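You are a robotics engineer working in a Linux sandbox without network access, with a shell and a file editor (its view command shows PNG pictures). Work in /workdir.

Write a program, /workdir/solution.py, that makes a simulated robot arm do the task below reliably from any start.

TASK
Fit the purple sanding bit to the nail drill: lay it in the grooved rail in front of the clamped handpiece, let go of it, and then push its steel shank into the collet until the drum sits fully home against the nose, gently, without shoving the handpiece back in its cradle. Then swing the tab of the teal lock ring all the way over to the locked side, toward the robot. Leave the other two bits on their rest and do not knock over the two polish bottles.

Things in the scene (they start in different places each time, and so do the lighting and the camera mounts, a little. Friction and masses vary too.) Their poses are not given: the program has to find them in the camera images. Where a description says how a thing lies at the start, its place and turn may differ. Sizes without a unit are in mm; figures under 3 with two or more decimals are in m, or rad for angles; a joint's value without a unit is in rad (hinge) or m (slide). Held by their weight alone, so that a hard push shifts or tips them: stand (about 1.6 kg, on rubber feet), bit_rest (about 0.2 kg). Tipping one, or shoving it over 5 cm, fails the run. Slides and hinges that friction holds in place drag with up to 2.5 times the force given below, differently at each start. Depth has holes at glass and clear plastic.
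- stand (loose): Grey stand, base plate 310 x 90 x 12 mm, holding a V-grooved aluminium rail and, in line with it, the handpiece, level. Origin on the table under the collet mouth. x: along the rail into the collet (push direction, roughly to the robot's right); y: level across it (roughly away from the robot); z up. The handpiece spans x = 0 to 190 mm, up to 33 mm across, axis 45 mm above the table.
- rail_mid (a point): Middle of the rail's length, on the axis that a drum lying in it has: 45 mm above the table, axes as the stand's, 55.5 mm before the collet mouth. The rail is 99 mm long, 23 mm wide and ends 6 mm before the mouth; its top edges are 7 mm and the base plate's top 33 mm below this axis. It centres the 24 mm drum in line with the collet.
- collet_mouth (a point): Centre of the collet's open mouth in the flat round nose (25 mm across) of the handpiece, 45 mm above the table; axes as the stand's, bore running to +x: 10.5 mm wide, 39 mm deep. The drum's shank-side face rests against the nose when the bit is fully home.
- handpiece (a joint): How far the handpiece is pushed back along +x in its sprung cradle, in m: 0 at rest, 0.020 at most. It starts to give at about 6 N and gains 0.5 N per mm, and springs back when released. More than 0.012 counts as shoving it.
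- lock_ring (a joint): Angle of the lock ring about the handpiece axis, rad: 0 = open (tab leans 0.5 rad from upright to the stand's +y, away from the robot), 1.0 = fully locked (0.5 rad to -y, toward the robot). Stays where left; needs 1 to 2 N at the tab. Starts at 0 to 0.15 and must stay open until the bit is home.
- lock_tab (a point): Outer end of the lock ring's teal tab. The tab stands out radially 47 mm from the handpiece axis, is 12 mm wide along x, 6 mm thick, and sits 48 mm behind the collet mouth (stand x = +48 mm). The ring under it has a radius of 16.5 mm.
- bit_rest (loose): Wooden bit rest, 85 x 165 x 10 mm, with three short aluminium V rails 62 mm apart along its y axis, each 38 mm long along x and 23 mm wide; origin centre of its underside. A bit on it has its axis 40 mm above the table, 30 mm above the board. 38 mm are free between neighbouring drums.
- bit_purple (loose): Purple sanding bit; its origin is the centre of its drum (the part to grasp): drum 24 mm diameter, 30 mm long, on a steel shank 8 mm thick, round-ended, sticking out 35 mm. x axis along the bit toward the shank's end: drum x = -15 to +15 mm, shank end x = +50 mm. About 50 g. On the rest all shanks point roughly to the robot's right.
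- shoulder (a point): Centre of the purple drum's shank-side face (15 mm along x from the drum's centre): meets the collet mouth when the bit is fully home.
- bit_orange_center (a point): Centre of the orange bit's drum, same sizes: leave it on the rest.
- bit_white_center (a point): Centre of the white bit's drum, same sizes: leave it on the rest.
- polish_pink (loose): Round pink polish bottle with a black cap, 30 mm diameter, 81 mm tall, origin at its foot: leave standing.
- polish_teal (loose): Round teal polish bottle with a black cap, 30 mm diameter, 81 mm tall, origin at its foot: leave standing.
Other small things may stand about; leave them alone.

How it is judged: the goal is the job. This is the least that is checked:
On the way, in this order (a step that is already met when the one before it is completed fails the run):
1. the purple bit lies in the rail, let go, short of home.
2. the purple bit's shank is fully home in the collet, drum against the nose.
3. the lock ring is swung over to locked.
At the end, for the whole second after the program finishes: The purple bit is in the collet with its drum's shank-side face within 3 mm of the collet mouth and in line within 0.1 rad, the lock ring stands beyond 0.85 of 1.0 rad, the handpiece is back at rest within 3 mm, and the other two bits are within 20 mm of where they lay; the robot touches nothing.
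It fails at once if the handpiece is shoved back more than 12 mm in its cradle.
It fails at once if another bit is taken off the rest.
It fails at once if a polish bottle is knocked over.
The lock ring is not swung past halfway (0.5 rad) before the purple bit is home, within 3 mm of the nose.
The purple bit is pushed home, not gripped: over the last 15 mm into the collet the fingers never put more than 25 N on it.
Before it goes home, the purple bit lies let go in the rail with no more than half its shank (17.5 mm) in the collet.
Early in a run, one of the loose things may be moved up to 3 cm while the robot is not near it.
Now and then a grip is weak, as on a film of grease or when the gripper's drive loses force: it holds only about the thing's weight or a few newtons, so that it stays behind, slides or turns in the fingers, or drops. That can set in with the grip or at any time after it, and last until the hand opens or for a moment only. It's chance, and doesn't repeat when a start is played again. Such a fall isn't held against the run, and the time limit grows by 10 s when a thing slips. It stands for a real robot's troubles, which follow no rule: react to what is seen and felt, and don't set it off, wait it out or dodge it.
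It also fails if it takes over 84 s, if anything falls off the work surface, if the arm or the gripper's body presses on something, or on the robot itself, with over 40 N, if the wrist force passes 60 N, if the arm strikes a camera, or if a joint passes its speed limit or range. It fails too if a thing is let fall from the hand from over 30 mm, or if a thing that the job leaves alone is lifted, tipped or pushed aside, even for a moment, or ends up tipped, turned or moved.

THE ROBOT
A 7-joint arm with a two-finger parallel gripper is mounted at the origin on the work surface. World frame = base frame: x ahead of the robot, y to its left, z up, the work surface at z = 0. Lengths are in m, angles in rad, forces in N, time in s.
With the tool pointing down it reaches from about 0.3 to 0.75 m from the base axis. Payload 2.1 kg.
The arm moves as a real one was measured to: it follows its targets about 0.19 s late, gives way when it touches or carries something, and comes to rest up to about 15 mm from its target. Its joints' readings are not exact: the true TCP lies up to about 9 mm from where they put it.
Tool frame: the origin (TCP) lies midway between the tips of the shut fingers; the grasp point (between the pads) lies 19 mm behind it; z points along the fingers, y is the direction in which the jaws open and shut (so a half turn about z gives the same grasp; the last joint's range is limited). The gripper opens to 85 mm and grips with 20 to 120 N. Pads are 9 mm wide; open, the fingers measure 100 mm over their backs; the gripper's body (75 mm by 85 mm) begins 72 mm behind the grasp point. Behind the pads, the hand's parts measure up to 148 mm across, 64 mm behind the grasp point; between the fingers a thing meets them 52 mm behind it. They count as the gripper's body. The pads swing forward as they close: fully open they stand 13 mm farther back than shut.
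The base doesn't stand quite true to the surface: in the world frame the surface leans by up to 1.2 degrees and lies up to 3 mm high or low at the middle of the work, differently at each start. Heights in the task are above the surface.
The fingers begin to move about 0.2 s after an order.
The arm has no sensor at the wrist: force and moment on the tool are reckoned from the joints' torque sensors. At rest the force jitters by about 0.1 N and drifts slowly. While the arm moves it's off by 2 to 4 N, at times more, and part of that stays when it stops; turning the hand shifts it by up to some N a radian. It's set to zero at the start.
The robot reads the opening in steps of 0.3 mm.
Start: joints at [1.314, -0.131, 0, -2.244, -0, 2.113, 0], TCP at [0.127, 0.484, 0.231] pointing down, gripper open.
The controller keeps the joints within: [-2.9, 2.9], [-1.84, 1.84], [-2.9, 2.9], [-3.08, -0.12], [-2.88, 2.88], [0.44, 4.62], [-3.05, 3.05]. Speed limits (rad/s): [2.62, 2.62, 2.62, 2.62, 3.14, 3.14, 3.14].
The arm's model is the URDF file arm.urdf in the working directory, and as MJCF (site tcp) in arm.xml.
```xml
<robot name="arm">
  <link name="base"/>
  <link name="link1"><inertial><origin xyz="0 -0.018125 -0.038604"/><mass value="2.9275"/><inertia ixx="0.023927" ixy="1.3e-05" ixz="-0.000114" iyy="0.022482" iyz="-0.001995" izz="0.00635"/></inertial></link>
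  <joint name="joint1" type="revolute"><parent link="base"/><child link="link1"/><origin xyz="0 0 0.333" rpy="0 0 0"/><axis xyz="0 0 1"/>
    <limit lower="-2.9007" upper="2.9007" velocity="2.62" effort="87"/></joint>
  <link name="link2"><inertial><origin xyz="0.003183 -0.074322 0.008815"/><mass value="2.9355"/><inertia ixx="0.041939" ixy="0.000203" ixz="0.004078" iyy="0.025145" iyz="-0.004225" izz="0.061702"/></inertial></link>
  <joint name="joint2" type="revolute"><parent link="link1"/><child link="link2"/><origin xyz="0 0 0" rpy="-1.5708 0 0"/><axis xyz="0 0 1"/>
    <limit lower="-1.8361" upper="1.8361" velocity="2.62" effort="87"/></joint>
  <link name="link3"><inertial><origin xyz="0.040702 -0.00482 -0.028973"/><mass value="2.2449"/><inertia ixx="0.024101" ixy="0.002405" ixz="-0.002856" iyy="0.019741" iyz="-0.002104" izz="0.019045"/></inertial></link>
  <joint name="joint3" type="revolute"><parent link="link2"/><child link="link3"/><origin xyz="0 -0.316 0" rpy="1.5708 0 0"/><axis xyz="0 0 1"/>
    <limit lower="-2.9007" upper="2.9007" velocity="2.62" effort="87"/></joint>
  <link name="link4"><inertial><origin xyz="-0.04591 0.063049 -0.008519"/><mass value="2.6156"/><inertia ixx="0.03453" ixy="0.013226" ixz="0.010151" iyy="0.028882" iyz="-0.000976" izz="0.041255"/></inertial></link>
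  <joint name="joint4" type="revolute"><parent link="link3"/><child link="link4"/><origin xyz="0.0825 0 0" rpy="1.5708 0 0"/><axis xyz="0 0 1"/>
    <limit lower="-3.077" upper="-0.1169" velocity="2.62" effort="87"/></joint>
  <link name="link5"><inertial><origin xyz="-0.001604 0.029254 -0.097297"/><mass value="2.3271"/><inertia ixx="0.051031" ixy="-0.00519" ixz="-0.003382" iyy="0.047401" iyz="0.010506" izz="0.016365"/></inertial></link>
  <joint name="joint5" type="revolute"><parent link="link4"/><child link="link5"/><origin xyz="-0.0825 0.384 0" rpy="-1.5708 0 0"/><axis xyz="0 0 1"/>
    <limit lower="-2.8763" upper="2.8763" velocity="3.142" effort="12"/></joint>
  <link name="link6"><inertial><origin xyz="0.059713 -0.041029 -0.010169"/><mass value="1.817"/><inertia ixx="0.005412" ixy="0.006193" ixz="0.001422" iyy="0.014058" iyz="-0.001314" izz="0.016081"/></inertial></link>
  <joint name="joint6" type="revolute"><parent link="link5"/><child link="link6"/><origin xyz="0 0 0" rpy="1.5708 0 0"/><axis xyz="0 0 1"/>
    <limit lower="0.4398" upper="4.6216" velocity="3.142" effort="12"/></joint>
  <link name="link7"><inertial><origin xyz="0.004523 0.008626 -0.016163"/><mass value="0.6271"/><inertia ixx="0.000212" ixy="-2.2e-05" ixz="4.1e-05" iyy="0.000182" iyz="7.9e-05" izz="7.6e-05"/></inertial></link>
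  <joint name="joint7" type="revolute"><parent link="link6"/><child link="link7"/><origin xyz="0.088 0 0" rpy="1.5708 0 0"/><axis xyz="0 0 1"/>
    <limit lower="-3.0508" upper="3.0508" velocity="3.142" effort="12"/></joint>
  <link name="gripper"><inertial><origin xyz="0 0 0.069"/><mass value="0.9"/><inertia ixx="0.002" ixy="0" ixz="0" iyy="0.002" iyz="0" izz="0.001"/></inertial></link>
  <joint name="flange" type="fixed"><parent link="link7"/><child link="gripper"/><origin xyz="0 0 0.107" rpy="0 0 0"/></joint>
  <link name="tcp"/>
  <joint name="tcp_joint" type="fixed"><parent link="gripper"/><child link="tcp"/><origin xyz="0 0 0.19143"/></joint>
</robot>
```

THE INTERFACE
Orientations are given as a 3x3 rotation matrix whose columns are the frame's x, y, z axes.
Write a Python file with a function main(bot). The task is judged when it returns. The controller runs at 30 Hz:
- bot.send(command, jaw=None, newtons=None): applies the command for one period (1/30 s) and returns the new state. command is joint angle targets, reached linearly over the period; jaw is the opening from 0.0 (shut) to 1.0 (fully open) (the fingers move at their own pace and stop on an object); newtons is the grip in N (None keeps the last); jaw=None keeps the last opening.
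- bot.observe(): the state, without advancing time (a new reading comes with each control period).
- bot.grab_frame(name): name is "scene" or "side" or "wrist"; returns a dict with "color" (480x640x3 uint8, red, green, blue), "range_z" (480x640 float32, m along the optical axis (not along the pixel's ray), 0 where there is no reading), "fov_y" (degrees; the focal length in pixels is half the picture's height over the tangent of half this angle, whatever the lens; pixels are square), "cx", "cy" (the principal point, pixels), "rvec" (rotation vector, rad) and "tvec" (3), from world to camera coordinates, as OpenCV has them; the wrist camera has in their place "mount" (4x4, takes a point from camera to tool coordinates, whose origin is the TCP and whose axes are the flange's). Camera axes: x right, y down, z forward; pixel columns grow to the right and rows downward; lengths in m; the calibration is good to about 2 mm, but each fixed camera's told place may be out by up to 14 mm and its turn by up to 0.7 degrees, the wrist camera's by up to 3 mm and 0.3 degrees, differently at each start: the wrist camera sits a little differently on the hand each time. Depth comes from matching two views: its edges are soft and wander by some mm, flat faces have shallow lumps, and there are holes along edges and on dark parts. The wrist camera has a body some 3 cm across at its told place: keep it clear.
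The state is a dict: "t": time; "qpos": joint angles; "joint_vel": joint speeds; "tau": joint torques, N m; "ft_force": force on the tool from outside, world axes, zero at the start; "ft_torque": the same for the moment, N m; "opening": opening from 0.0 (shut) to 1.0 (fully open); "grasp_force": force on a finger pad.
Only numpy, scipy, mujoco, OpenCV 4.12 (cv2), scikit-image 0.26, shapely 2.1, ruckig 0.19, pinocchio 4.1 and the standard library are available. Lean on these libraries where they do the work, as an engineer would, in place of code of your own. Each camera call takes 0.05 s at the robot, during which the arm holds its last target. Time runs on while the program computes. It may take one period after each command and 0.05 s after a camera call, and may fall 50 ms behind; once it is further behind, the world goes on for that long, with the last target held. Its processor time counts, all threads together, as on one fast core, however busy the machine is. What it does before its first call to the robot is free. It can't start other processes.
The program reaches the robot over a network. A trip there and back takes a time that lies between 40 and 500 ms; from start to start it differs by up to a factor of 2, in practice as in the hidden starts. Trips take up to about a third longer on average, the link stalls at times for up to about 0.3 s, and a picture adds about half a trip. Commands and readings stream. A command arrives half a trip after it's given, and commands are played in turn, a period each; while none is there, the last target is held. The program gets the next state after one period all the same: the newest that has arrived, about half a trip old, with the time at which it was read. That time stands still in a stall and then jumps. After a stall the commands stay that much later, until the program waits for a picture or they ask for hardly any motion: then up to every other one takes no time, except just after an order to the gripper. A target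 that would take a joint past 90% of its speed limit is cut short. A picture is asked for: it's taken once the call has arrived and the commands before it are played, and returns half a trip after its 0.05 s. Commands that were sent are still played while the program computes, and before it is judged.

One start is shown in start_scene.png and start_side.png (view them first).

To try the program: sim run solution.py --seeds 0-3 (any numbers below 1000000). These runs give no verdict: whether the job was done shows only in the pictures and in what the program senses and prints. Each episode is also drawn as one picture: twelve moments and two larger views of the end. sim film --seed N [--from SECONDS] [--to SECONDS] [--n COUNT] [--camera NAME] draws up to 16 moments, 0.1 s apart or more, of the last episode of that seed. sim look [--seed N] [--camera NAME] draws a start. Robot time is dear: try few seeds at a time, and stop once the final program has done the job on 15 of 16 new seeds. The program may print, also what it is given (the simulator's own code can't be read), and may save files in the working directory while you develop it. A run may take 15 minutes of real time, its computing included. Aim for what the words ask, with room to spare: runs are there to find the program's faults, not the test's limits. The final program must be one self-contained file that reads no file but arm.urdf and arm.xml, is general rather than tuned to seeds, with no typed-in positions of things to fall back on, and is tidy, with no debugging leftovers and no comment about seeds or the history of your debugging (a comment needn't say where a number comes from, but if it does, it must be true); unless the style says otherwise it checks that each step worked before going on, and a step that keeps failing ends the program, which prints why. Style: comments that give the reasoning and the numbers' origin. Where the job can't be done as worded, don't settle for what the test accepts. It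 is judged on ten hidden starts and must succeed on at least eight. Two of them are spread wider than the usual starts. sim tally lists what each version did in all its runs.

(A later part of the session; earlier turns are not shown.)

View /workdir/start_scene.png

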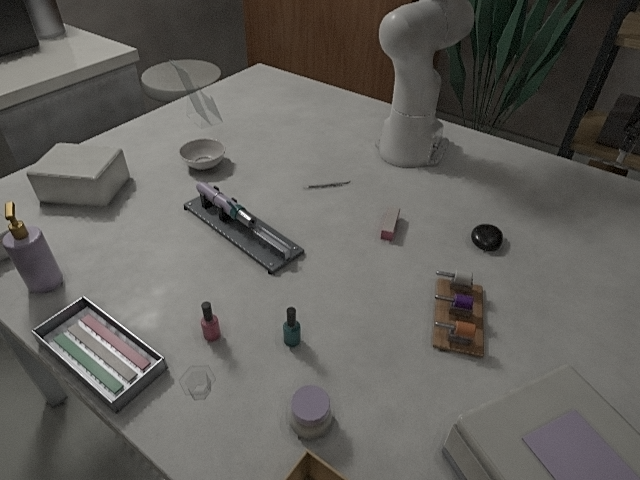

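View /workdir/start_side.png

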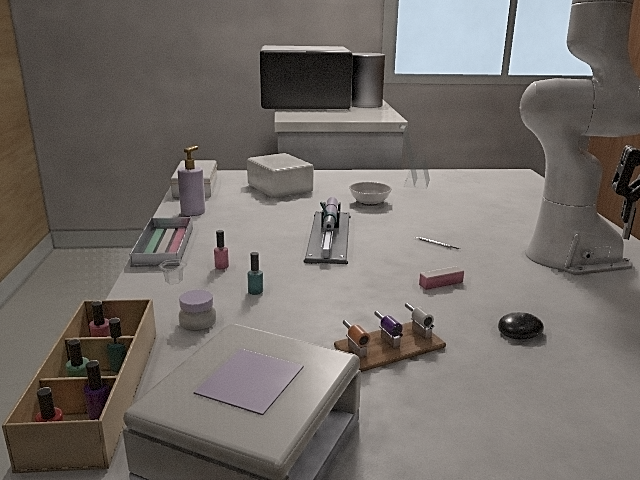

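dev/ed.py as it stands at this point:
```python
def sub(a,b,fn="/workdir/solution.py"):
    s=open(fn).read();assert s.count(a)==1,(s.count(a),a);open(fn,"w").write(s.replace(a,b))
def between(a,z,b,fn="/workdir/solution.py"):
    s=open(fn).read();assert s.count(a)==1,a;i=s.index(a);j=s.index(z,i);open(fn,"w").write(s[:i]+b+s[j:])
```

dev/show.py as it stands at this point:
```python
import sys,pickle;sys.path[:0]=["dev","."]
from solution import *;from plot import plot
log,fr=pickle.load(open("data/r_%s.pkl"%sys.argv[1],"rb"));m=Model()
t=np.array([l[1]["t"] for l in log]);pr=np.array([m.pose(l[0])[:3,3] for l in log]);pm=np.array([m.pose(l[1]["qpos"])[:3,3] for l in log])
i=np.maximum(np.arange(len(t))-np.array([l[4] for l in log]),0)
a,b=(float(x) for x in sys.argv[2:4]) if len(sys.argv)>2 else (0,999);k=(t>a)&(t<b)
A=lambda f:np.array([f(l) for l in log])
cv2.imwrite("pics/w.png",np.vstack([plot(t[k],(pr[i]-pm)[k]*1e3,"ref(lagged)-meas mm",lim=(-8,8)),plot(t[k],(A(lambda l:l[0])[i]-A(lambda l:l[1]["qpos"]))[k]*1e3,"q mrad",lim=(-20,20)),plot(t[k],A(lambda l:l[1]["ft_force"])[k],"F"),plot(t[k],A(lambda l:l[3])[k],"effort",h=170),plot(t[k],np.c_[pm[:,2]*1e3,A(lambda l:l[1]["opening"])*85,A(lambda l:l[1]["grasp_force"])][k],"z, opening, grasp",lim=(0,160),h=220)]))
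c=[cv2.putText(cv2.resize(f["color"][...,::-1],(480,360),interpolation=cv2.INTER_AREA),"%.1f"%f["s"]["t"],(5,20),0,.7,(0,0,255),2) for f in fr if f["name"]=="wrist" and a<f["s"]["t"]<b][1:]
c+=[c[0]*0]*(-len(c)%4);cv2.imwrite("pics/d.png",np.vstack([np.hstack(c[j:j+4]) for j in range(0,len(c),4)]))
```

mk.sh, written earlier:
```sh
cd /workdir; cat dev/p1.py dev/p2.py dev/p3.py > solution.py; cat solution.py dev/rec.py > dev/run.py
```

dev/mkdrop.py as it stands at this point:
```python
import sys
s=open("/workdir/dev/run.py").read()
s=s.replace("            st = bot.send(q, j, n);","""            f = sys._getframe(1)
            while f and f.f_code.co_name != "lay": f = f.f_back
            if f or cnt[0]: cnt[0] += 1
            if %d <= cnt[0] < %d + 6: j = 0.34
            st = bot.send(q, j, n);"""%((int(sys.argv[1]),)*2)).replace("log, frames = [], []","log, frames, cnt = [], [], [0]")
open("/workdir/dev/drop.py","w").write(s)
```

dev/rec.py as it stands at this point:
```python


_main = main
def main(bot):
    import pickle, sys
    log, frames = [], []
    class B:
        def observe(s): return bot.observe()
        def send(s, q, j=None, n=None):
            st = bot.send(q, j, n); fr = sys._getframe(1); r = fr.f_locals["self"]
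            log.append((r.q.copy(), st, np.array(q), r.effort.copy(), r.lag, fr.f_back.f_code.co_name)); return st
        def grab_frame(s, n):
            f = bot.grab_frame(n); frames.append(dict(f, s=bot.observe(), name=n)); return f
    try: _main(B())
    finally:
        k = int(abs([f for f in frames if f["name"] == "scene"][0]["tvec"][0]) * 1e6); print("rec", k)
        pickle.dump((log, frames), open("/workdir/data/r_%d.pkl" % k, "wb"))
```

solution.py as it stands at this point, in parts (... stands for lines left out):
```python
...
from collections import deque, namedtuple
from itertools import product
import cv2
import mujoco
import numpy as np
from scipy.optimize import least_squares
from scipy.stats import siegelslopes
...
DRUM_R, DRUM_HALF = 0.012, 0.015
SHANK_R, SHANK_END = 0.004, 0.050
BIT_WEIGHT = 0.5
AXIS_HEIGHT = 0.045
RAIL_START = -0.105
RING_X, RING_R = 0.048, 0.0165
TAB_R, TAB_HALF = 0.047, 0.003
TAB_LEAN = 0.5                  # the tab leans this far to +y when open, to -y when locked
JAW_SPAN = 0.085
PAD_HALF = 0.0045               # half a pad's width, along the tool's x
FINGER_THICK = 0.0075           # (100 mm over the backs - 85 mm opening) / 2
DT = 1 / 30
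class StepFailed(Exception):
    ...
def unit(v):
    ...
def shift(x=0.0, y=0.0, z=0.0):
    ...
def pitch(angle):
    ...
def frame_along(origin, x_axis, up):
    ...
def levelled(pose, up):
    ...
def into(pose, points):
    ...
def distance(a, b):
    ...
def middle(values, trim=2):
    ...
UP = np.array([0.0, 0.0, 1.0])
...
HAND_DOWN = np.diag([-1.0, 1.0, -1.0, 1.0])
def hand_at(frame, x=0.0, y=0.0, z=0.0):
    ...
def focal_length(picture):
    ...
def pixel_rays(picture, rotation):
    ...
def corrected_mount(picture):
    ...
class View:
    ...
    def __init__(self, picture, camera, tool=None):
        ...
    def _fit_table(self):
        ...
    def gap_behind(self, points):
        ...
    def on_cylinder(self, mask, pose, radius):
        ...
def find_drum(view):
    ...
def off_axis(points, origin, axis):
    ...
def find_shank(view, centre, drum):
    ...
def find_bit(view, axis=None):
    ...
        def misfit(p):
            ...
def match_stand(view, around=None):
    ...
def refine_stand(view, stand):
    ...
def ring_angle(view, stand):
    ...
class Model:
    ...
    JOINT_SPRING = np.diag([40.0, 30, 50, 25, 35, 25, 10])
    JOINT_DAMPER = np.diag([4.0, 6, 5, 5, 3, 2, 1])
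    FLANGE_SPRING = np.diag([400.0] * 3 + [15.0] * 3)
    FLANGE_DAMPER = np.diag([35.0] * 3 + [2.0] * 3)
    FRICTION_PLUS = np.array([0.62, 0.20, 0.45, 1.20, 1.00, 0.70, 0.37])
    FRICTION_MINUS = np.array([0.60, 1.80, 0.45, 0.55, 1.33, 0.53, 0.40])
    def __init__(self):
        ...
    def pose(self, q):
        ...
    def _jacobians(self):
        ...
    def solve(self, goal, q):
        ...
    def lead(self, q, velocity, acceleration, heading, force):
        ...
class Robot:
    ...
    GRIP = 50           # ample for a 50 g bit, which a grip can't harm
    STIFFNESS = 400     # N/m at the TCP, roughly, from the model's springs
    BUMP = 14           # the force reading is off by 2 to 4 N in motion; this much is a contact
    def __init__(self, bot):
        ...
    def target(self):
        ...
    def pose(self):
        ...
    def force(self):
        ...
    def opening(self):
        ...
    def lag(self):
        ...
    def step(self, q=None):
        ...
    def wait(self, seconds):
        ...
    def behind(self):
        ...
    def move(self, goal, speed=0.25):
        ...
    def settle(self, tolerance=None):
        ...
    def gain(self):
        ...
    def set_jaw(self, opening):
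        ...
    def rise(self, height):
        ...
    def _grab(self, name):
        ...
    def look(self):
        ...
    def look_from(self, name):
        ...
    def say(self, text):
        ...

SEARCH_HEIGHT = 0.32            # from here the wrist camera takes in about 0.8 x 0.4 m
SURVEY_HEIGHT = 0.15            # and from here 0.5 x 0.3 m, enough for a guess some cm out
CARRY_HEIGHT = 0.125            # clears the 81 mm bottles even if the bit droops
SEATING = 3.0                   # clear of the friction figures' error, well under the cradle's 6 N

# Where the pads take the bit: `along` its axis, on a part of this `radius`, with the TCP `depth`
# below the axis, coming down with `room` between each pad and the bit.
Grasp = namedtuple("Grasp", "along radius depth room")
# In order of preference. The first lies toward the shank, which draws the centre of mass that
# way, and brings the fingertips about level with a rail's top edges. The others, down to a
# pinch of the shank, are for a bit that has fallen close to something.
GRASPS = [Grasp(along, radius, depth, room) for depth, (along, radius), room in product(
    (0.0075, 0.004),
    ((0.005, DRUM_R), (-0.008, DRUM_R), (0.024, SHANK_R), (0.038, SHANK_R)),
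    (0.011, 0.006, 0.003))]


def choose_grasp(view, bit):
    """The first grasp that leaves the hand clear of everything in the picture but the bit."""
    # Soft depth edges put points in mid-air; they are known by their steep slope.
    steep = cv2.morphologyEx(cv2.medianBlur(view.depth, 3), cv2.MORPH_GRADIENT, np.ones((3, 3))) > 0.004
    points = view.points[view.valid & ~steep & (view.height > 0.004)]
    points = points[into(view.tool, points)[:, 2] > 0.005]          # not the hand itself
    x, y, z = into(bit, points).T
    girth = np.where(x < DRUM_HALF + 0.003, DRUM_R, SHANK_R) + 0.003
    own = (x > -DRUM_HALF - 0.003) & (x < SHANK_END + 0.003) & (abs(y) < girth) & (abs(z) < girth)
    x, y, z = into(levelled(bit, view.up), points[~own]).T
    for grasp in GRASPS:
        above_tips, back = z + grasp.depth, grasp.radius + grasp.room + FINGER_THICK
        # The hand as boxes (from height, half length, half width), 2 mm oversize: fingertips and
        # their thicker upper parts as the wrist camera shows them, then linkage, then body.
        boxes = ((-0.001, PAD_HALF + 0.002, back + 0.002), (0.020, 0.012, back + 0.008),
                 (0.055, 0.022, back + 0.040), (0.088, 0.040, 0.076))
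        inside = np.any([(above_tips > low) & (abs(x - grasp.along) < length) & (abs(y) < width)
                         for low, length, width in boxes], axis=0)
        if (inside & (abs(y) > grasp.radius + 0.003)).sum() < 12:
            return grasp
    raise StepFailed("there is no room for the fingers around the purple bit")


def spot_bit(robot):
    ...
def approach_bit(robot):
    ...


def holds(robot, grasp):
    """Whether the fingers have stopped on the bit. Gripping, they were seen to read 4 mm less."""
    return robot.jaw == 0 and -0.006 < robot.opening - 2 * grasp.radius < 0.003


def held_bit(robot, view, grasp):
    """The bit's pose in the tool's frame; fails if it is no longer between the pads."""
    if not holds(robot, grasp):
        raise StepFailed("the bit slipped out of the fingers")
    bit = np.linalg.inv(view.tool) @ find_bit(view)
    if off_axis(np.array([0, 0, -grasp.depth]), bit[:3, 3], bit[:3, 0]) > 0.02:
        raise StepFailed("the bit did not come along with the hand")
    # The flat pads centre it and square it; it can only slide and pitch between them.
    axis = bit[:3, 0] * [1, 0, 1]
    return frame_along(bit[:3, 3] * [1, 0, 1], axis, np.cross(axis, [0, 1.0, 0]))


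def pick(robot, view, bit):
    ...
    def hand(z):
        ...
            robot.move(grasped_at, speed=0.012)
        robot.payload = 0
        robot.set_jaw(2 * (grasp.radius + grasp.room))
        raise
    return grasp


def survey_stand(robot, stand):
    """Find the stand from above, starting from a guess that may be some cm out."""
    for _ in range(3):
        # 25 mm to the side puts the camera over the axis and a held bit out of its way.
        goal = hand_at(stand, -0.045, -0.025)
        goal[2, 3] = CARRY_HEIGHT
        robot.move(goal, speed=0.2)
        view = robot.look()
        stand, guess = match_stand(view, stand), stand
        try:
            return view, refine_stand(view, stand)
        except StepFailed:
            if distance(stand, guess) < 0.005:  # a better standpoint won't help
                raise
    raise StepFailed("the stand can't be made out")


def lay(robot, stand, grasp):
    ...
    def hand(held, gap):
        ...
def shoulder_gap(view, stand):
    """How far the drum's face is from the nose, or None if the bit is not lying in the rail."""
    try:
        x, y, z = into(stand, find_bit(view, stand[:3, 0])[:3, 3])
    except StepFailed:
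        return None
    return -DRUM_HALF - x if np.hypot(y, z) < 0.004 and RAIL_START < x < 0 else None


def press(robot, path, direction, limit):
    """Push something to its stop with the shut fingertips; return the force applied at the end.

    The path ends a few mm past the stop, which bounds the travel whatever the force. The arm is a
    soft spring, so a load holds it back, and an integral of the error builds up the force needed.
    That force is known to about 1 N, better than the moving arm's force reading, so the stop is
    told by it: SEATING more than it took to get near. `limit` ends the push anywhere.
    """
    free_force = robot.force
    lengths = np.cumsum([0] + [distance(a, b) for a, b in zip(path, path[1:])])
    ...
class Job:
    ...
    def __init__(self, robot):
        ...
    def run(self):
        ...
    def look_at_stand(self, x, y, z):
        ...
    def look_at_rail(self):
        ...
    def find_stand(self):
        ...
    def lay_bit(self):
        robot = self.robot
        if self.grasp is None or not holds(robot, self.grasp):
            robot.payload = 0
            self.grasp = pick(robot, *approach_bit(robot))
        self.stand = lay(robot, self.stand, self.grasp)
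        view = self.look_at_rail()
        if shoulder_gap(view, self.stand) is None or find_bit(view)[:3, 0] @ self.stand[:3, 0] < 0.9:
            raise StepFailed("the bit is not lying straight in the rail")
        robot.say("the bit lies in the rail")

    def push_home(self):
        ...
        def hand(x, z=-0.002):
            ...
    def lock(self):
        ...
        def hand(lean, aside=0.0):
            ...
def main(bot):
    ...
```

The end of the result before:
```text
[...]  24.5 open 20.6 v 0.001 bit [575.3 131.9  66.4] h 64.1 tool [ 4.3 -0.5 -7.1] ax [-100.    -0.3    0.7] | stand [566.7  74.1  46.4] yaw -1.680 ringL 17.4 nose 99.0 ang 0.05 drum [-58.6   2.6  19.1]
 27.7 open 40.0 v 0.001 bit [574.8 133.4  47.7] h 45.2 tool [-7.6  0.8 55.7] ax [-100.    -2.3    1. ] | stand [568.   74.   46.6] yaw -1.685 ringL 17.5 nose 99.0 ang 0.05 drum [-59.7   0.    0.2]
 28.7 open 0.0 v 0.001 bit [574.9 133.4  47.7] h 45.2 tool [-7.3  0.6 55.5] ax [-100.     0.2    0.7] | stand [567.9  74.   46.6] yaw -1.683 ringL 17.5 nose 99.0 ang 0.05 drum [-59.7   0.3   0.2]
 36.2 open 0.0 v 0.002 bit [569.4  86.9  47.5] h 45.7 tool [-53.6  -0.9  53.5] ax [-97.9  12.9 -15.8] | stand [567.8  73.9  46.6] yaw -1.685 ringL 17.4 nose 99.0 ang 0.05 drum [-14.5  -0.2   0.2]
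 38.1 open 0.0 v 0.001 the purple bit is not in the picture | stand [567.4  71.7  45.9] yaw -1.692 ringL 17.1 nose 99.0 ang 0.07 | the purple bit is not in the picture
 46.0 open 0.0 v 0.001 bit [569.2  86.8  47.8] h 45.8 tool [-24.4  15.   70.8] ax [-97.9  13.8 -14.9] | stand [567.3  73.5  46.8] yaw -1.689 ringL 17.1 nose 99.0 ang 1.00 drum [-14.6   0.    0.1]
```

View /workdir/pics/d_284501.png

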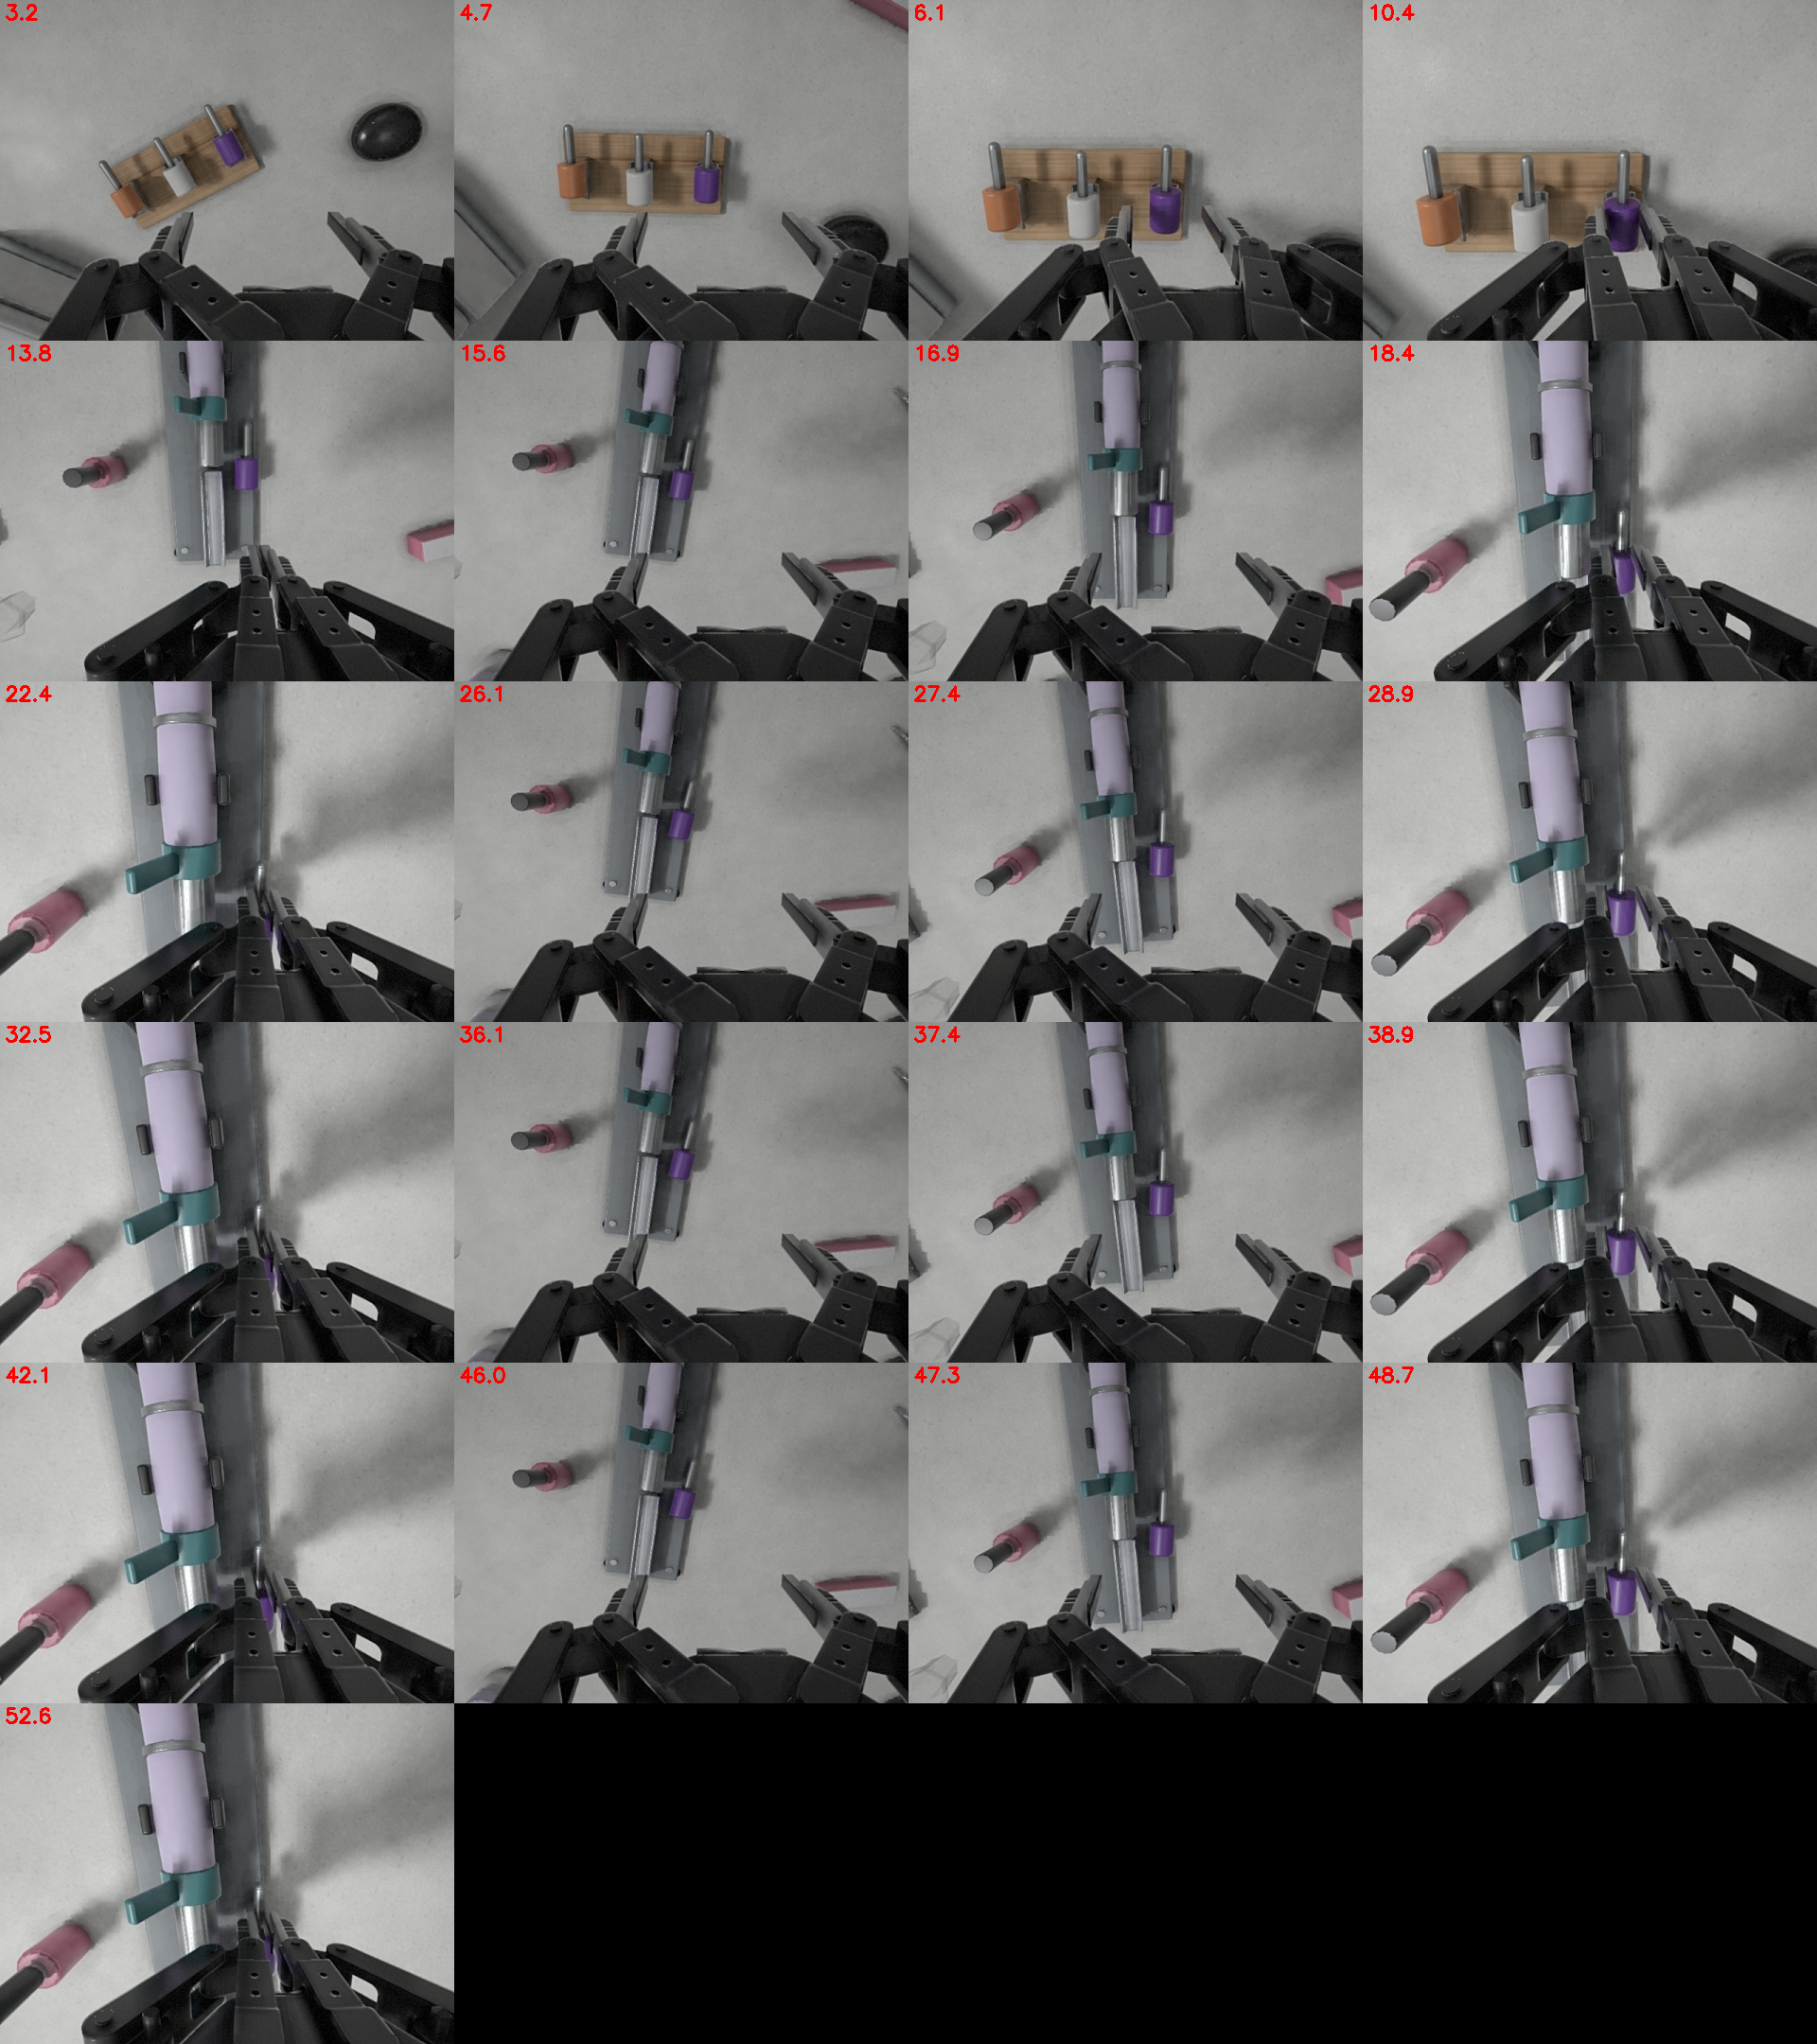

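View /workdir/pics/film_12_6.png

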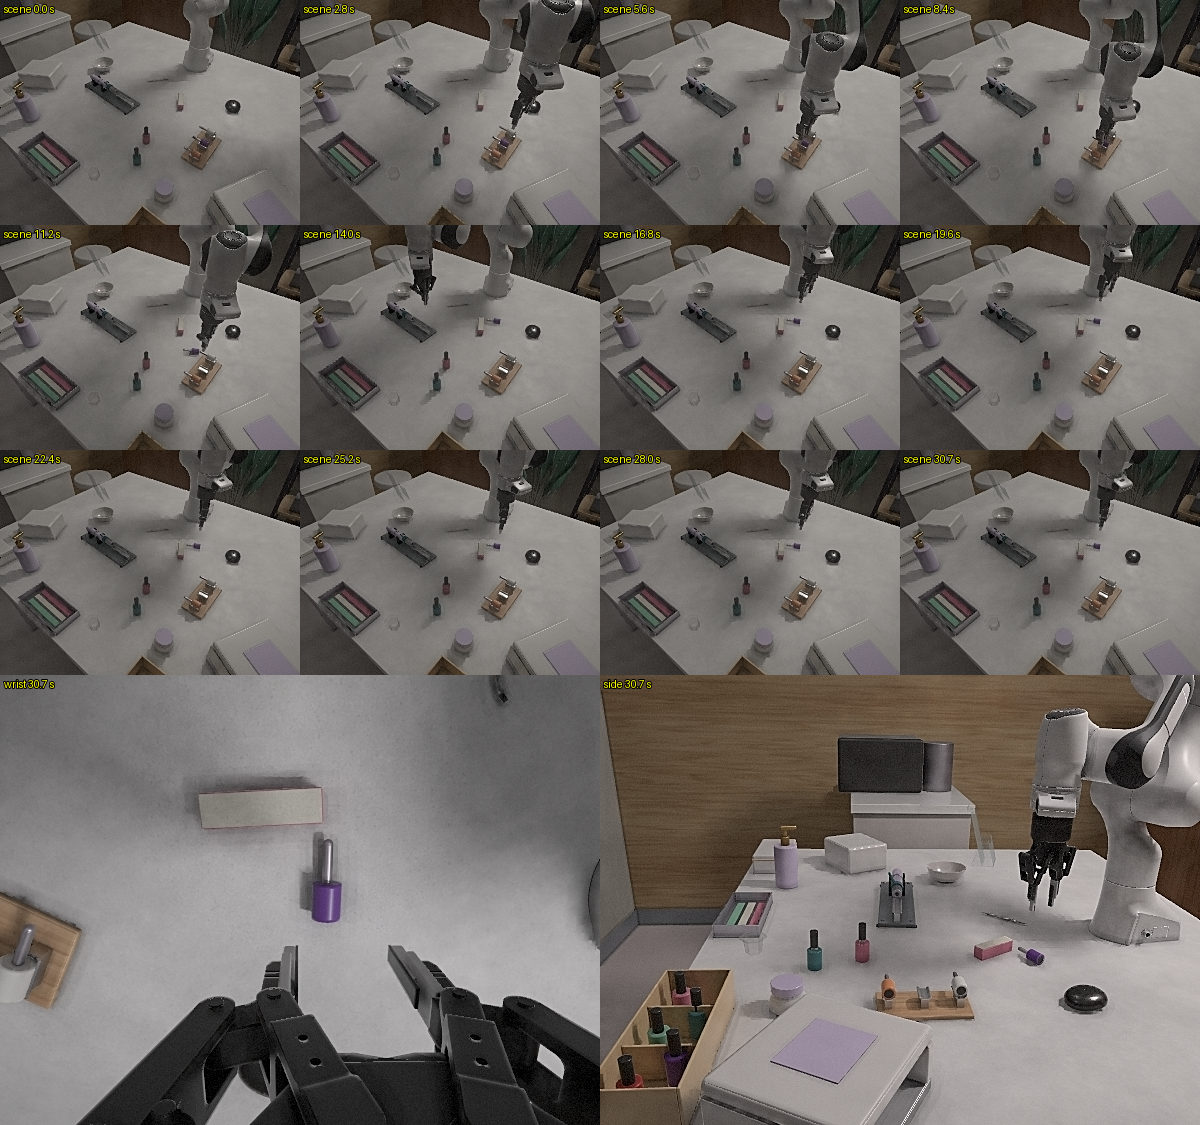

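```bash
cd /workdir; cat > /tmp/e.py <<'E'
import sys;sys.path.insert(0,"dev")
from ed import *
sub('''def choose_grasp(view, bit):
    """The first grasp that leaves the hand clear of everything in the picture but the bit."""
''','''def obstacles(view, bit):
    """Points on everything but the table, the hand and the bit, in the bit's levelled frame."""
''')
sub("[:, 2] > 0.005]          # not the hand itself","[:, 2] > 0.005]")
sub('''    x, y, z = into(levelled(bit, view.up), points[~own]).T
''','''    return into(levelled(bit, view.up), points[~own])


def choose_grasp(points):
    """The first grasp that leaves the hand clear of these obstacle points, or None."""
    x, y, z = points.T
''')
sub('''    raise StepFailed("there is no room for the fingers around the purple bit")
''','''    return None


def roll_clear(robot, bit, points):
    """Roll a fallen bit away from what it lies against, with the shut fingertips on its drum."""
    x, y, z = points.T
    beside = (abs(y) < 0.03) & (x > -DRUM_HALF) & (x < SHANK_END) & (z > -0.008)
    away = -1 if np.sign(y[beside]).sum() > 0 else 1
    robot.set_jaw(0)
    robot.move(hand_at(bit, 0, -0.002 * away, DRUM_R + 0.01), speed=0.1)
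    pressing = DRUM_R - 0.003                   # about 1 N through the arm's springs
    robot.move(hand_at(bit, 0, -0.002 * away, pressing), speed=0.02)
    robot.move(hand_at(bit, 0, 0.022 * away, pressing), speed=0.025)
''')
between("def held_bit","def survey_stand",'''def between_pads(bit):
    """A pose in the tool's frame, centred and squared as the flat pads leave the bit."""
    axis = bit[:3, 0] * [1, 0, 1]
    return frame_along(bit[:3, 3] * [1, 0, 1], axis, np.cross(axis, [0, 1.0, 0]))


def held_bit(robot, view, grasp):
    """The bit's pose in the tool's frame; fails if it is no longer between the pads."""
    if not holds(robot, grasp):
        raise StepFailed("the bit slipped out of the fingers")
    if grasp.radius == SHANK_R:                 # fingers this close together hide the drum
        return grasp.taken
    return between_pads(np.linalg.inv(view.tool) @ find_bit(view))


def pick(robot, view, bit):
    """Grasp the bit and check that it comes along; return the grasp used."""
    points = obstacles(view, bit)
    grasp = choose_grasp(points)
    if grasp is None:
        roll_clear(robot, levelled(bit, view.up), points)
        raise StepFailed("the fingers had no room around the bit, so it was rolled aside")
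    robot.jaw = 2 * (grasp.radius + grasp.room)
    # A fallen bit may have rolled to the edge of the arm's reach. Leaning keeps the wrist, 0.3 m
    # above the TCP, within it; beyond 0.12 rad a fingertip would touch the table.
    reach = np.hypot(*bit[:2, 3])
    lean = np.clip((np.clip(reach, 0.335, 0.75) - reach) / 0.3, -0.12, 0.12)
    up = unit(view.up + lean * np.r_[bit[:2, 3] / reach, 0])

    def hand(z):
        return hand_at(levelled(bit @ shift(grasp.along), up), z=z)

    # A last look from just above the drum: the estimate drifts 0.3 mm per cm of descent.
    robot.move(hand(DRUM_R + 0.008), speed=0.1)
    bit, before = find_bit(robot.look()), bit
    if distance(bit, before) > 0.008:
        raise StepFailed("the purple bit moved")
    robot.move(hand(-grasp.depth), speed=0.04)
    robot.settle(0.0008)
    if np.linalg.norm(robot.behind()) > 0.004:
        raise StepFailed("the fingers did not get down beside the bit")
    grasped_at = robot.target
    grasp = grasp._replace(taken=between_pads(np.linalg.inv(robot.pose) @ bit))
    robot.set_jaw(0)
    try:
        if not holds(robot, grasp):
            raise StepFailed(f"the fingers closed to {robot.opening * 1e3:.0f} mm, not on the bit")
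        # Try the grip on a lift so short that a slipping bit is still between the pads.
        robot.payload = BIT_WEIGHT
        robot.move(shift(z=0.0055) @ grasped_at, speed=0.012)
        slip = held_bit(robot, robot.look(), grasp) - grasp.taken
        if slip[2, 3] > 0.003 or abs(slip[2, 0]) > 0.15:
            raise StepFailed("the bit slid or turned in the fingers")
        if robot.state["grasp_force"] < robot.GRIP / 3:
            raise StepFailed(f"the grip is weak ({robot.state['grasp_force']:.0f} N)")
    except StepFailed:
        if holds(robot, grasp):
            robot.move(grasped_at, speed=0.012)
        robot.payload = 0
        robot.set_jaw(2 * (grasp.radius + grasp.room))
        raise
    return grasp


''')
sub('''between each pad and the bit.
Grasp = namedtuple("Grasp", "along radius depth room")''','''between each pad and the bit. Once made, `taken` is the
# bit's pose in the tool's frame as the fingers closed.
Grasp = namedtuple("Grasp", "along radius depth room taken", defaults=[None])''')
sub('''        if self.grasp is None or not holds(robot, self.grasp):
''','''        if self.grasp is None or not holds(robot, self.grasp):
''')
E
python /tmp/e.py; sh dev/mk.sh
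python - <<'E'
from solution import *
m=Model()
for r in(.3,.31,.32,.33,.335,.75,.78,.8):
  for z in (0,.15):
    try:print(r,z,m.solve(hand_at(frame_along([r,0,z],[0,-1,0],UP)),np.array([0,.3,0,-2.2,0,2.5,-1.5])).round(2))
    except StepFailed as e:print(e)
s=open("dev/run.py").read()
s=s.replace("_main = main",'''_lay = lay
def lay(robot, stand, grasp, n=[0]):
    n[0] += 1
    if n[0] > 1: return _lay(robot, stand, grasp)
    robot.rise(CARRY_HEIGHT); view, stand = survey_stand(robot, stand)
    robot.move(hand_at(stand,-.07,-.0585,0)); robot.move(hand_at(stand,-.07,-.0585,-.032),.03); robot.settle(.001); robot.set_jaw(.026); robot.wait(.3)
    raise StepFailed("TEST: put down against the plate")
_main = main''');open("dev/edge.py","w").write(s)
E
sim run dev/edge.py --seeds 0; python dev/mkdrop.py 68; sim run dev/drop.py --seeds 7;python dev/mkdrop.py 8; sim run dev/drop.py --seeds 6
```

```text
[0.3 0.  0. ] is out of reach
0.3 0.15 [-0.   -0.69  0.   -2.95 -0.    2.26 -1.57]
0.31 0 [-0.   -0.08  0.   -3.   -0.    2.92 -1.57]
0.31 0.15 [-0.   -0.64  0.   -2.92 -0.    2.28 -1.57]
0.32 0 [-0.   -0.06  0.   -2.97 -0.    2.91 -1.57]
0.32 0.15 [-0.   -0.6   0.   -2.89 -0.    2.29 -1.57]
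0.33 0 [-0.   -0.04  0.   -2.94 -0.    2.9  -1.57]
0.33 0.15 [-0.   -0.56  0.   -2.87 -0.    2.3  -1.57]
0.335 0 [-0.   -0.03  0.   -2.92 -0.    2.9  -1.57]
0.335 0.15 [-0.   -0.54  0.   -2.85 -0.    2.31 -1.57]
0.75 0 [ 0.    0.93  0.   -1.27 -0.    2.2  -1.57]
0.75 0.15 [ 0.    0.74  0.   -1.2  -0.    1.94 -1.57]
0.78 0 [ 0.    1.07  0.   -1.01 -0.    2.08 -1.57]
0.78 0.15 [ 0.    0.91  0.   -0.91 -0.    1.82 -1.57]
0.8 0 [ 0.    1.22  0.   -0.74 -0.    1.95 -1.57]
[0.8  0.   0.15] is out of reach
seed 0: ran (52.55 s, 0.53 s of it while the program computed)
  peaks (forces smoothed over 0.04 s; joint_speed as a share of its limit): {'wrist_N': 13.4, 'joint_speed': 0.36}
  printed:
     17.8 s  lay_bit: TEST: put down against the plate
     24.8 s  lay_bit: the fingers had no room around the bit, so it was rolled aside
     35.5 s  lay_bit: the bit slid or turned in the fingers
     42.9 s  lay_bit: the fingers did not get down beside the bit
     50.3 s  lay_bit: the fingers did not get down beside the bit
     51.0 s  giving up: lay_bit failed 5 times
    rec 276260
seed 0 drawn, picture: /workdir/pics/film_14_0.png
1 run
seed 7: ran (51.77 s, 0.36 s of it while the program computed)
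  peaks (forces smoothed over 0.04 s; joint_speed as a share of its limit): {'wrist_N': 6.54, 'joint_speed': 0.48}
  printed:
     13.8 s  lay_bit: the bit slipped out of the fingers
     30.1 s  the bit lies in the rail
     40.0 s  the bit is home (gap -0.4 mm, pushed with 3.5 N)
     50.2 s  the ring is locked (at 1.00 rad, pushed with 6.0 N)
     50.2 s  done: the bit is home and the ring is locked
    rec 284501
seed 7 drawn, picture: /workdir/pics/film_15_7.png
1 run
seed 6: ran (52.31 s, 0.45 s of it while the program computed)
  peaks (forces smoothed over 0.04 s; joint_speed as a share of its limit): {'wrist_N': 5.79, 'joint_speed': 0.47}
  printed:
     13.2 s  lay_bit: the bit slipped out of the fingers
     31.1 s  the bit lies in the rail
     40.2 s  the bit is home (gap -0.9 mm, pushed with 3.6 N)
     50.8 s  the ring is locked (at 1.00 rad, pushed with 5.3 N)
     50.8 s  done: the bit is home and the ring is locked
    rec 272042
seed 6 drawn, picture: /workdir/pics/film_16_6.png
1 run
```

```bash
cd /workdir; python dev/replay.py 276260 | cut -c1-215; python dev/show.py 276260 17 44
```

View /workdir/pics/d.png

View /workdir/pics/w.png

```text
mount fix [-1.1  0.6 -0.4] lag 9
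  3.5 open 85.1 v 0.001 bit [606.1 352.   49.1] h 39.9 tool [-19.1  15.4 101.5] ax [-99.8   6.3   1.9]
  4.7 open 85.1 v 0.001 bit [604.6 351.2  49. ] h 40.0 tool [ 1.3 -2.5 62.3] ax [-100.    -1.7    0.5]
  5.9 open 46.0 v 0.001 bit [603.2 351.3  48.9] h 39.9 tool [ 6.  -1.5 19.2] ax [-100.     0.2    0.2]
 10.1 open 20.0 v 0.000 bit [602.7 351.5  50.3] h 41.3 tool [ 5.2 -0.6 -4.2] ax [-100.     0.3    1.1]
 13.5 open 20.0 v 0.001 bit [524.1 -87.9 128.7] h 125.2 tool [ 5.3 -0.5 -4.2] ax [-100.    -0.2    0.8] | stand [ 551.7 -166.6   49.1] yaw -1.850 ringL 17.2 nose 99.0 ang 0.02 drum [-68.4 -46.4  80.3]
 19.9 open 85.1 v 0.002 bit [520.2 -79.5  16.1] h 12.0 tool [-26.7  17.7 133.7] ax [-95.8 -28.4   3.4] | the lock ring is not wholly in the picture
 21.1 open 85.1 v 0.001 bit [518.8 -79.9  15.5] h 11.8 tool [-1.4 -2.4 93.2] ax [-100.     1.1    1.1] | stand [ 551.7 -165.7   49.4] yaw -1.854 ringL 17.5 nose 99.0 ang 0.02 drum [-73.  -56.4 -33.2]
 27.2 open 85.1 v 0.001 bit [509.1 -76.   16. ] h 11.9 tool [-27.7  15.  134.9] ax [-96.2 -27.2   3.3]
 28.4 open 85.1 v 0.002 bit [507.4 -76.2  15.6] h 11.9 tool [-1.5 -3.5 92.6] ax [-100.     0.3    0.9] | stand [ 551.6 -165.5   49.7] yaw -1.857 ringL 17.5 nose 99.0 ang 0.01 drum [-72.8 -68.5 -33.1]
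 29.9 open 29.8 v 0.001 bit [506.1 -74.4  15.9] h 12.3 tool [ 4.4 -1.4 19.6] ax [-96.7  17.1  19. ] | the lock ring is not wholly in the picture
 34.3 open 21.0 v 0.001 bit [506.7 -75.5  19.5] h 15.8 tool [ 3.6  0.1 -6.9] ax [-98.7 -16.    1. ] | the lock ring is not wholly in the picture
 37.7 open 85.1 v 0.001 bit [510.4 -76.5  15.9] h 11.8 tool [-25.7  14.8 135.5] ax [-99.8  -6.7   0.9] | the lock ring is not wholly in the picture
 38.9 open 85.1 v 0.001 bit [508.6 -76.4  15.5] h 11.9 tool [ 1.  -4.  92.3] ax [-100.     1.     1.1] | stand [ 552.4 -165.6   49.5] yaw -1.857 ringL 17.8 nose 99.0 ang 0.02 drum [-72.9 -68.1 -32.9]
 40.4 open 29.8 v 0.001 bit [507.1 -75.4  15.5] h 12.0 tool [ 5.2 -2.2 20.5] ax [-100.    -1.6    0.8] | the lock ring is not wholly in the picture
 45.1 open 85.1 v 0.001 bit [510.4 -76.2  16. ] h 11.9 tool [-27.1  17.7 133.9] ax [-99.7  -7.    1.9]
 46.3 open 85.1 v 0.001 bit [508.9 -76.3  15.4] h 11.8 tool [-1.4 -5.4 93.9] ax [-100.     2.3    1.1] | the lock ring is not wholly in the picture
 47.8 open 35.9 v 0.001 bit [507.4 -75.   15.6] h 11.9 tool [-7.6 -1.8 20.3] ax [-100.    -2.6    0.8] | the lock ring is not wholly in the picture
```

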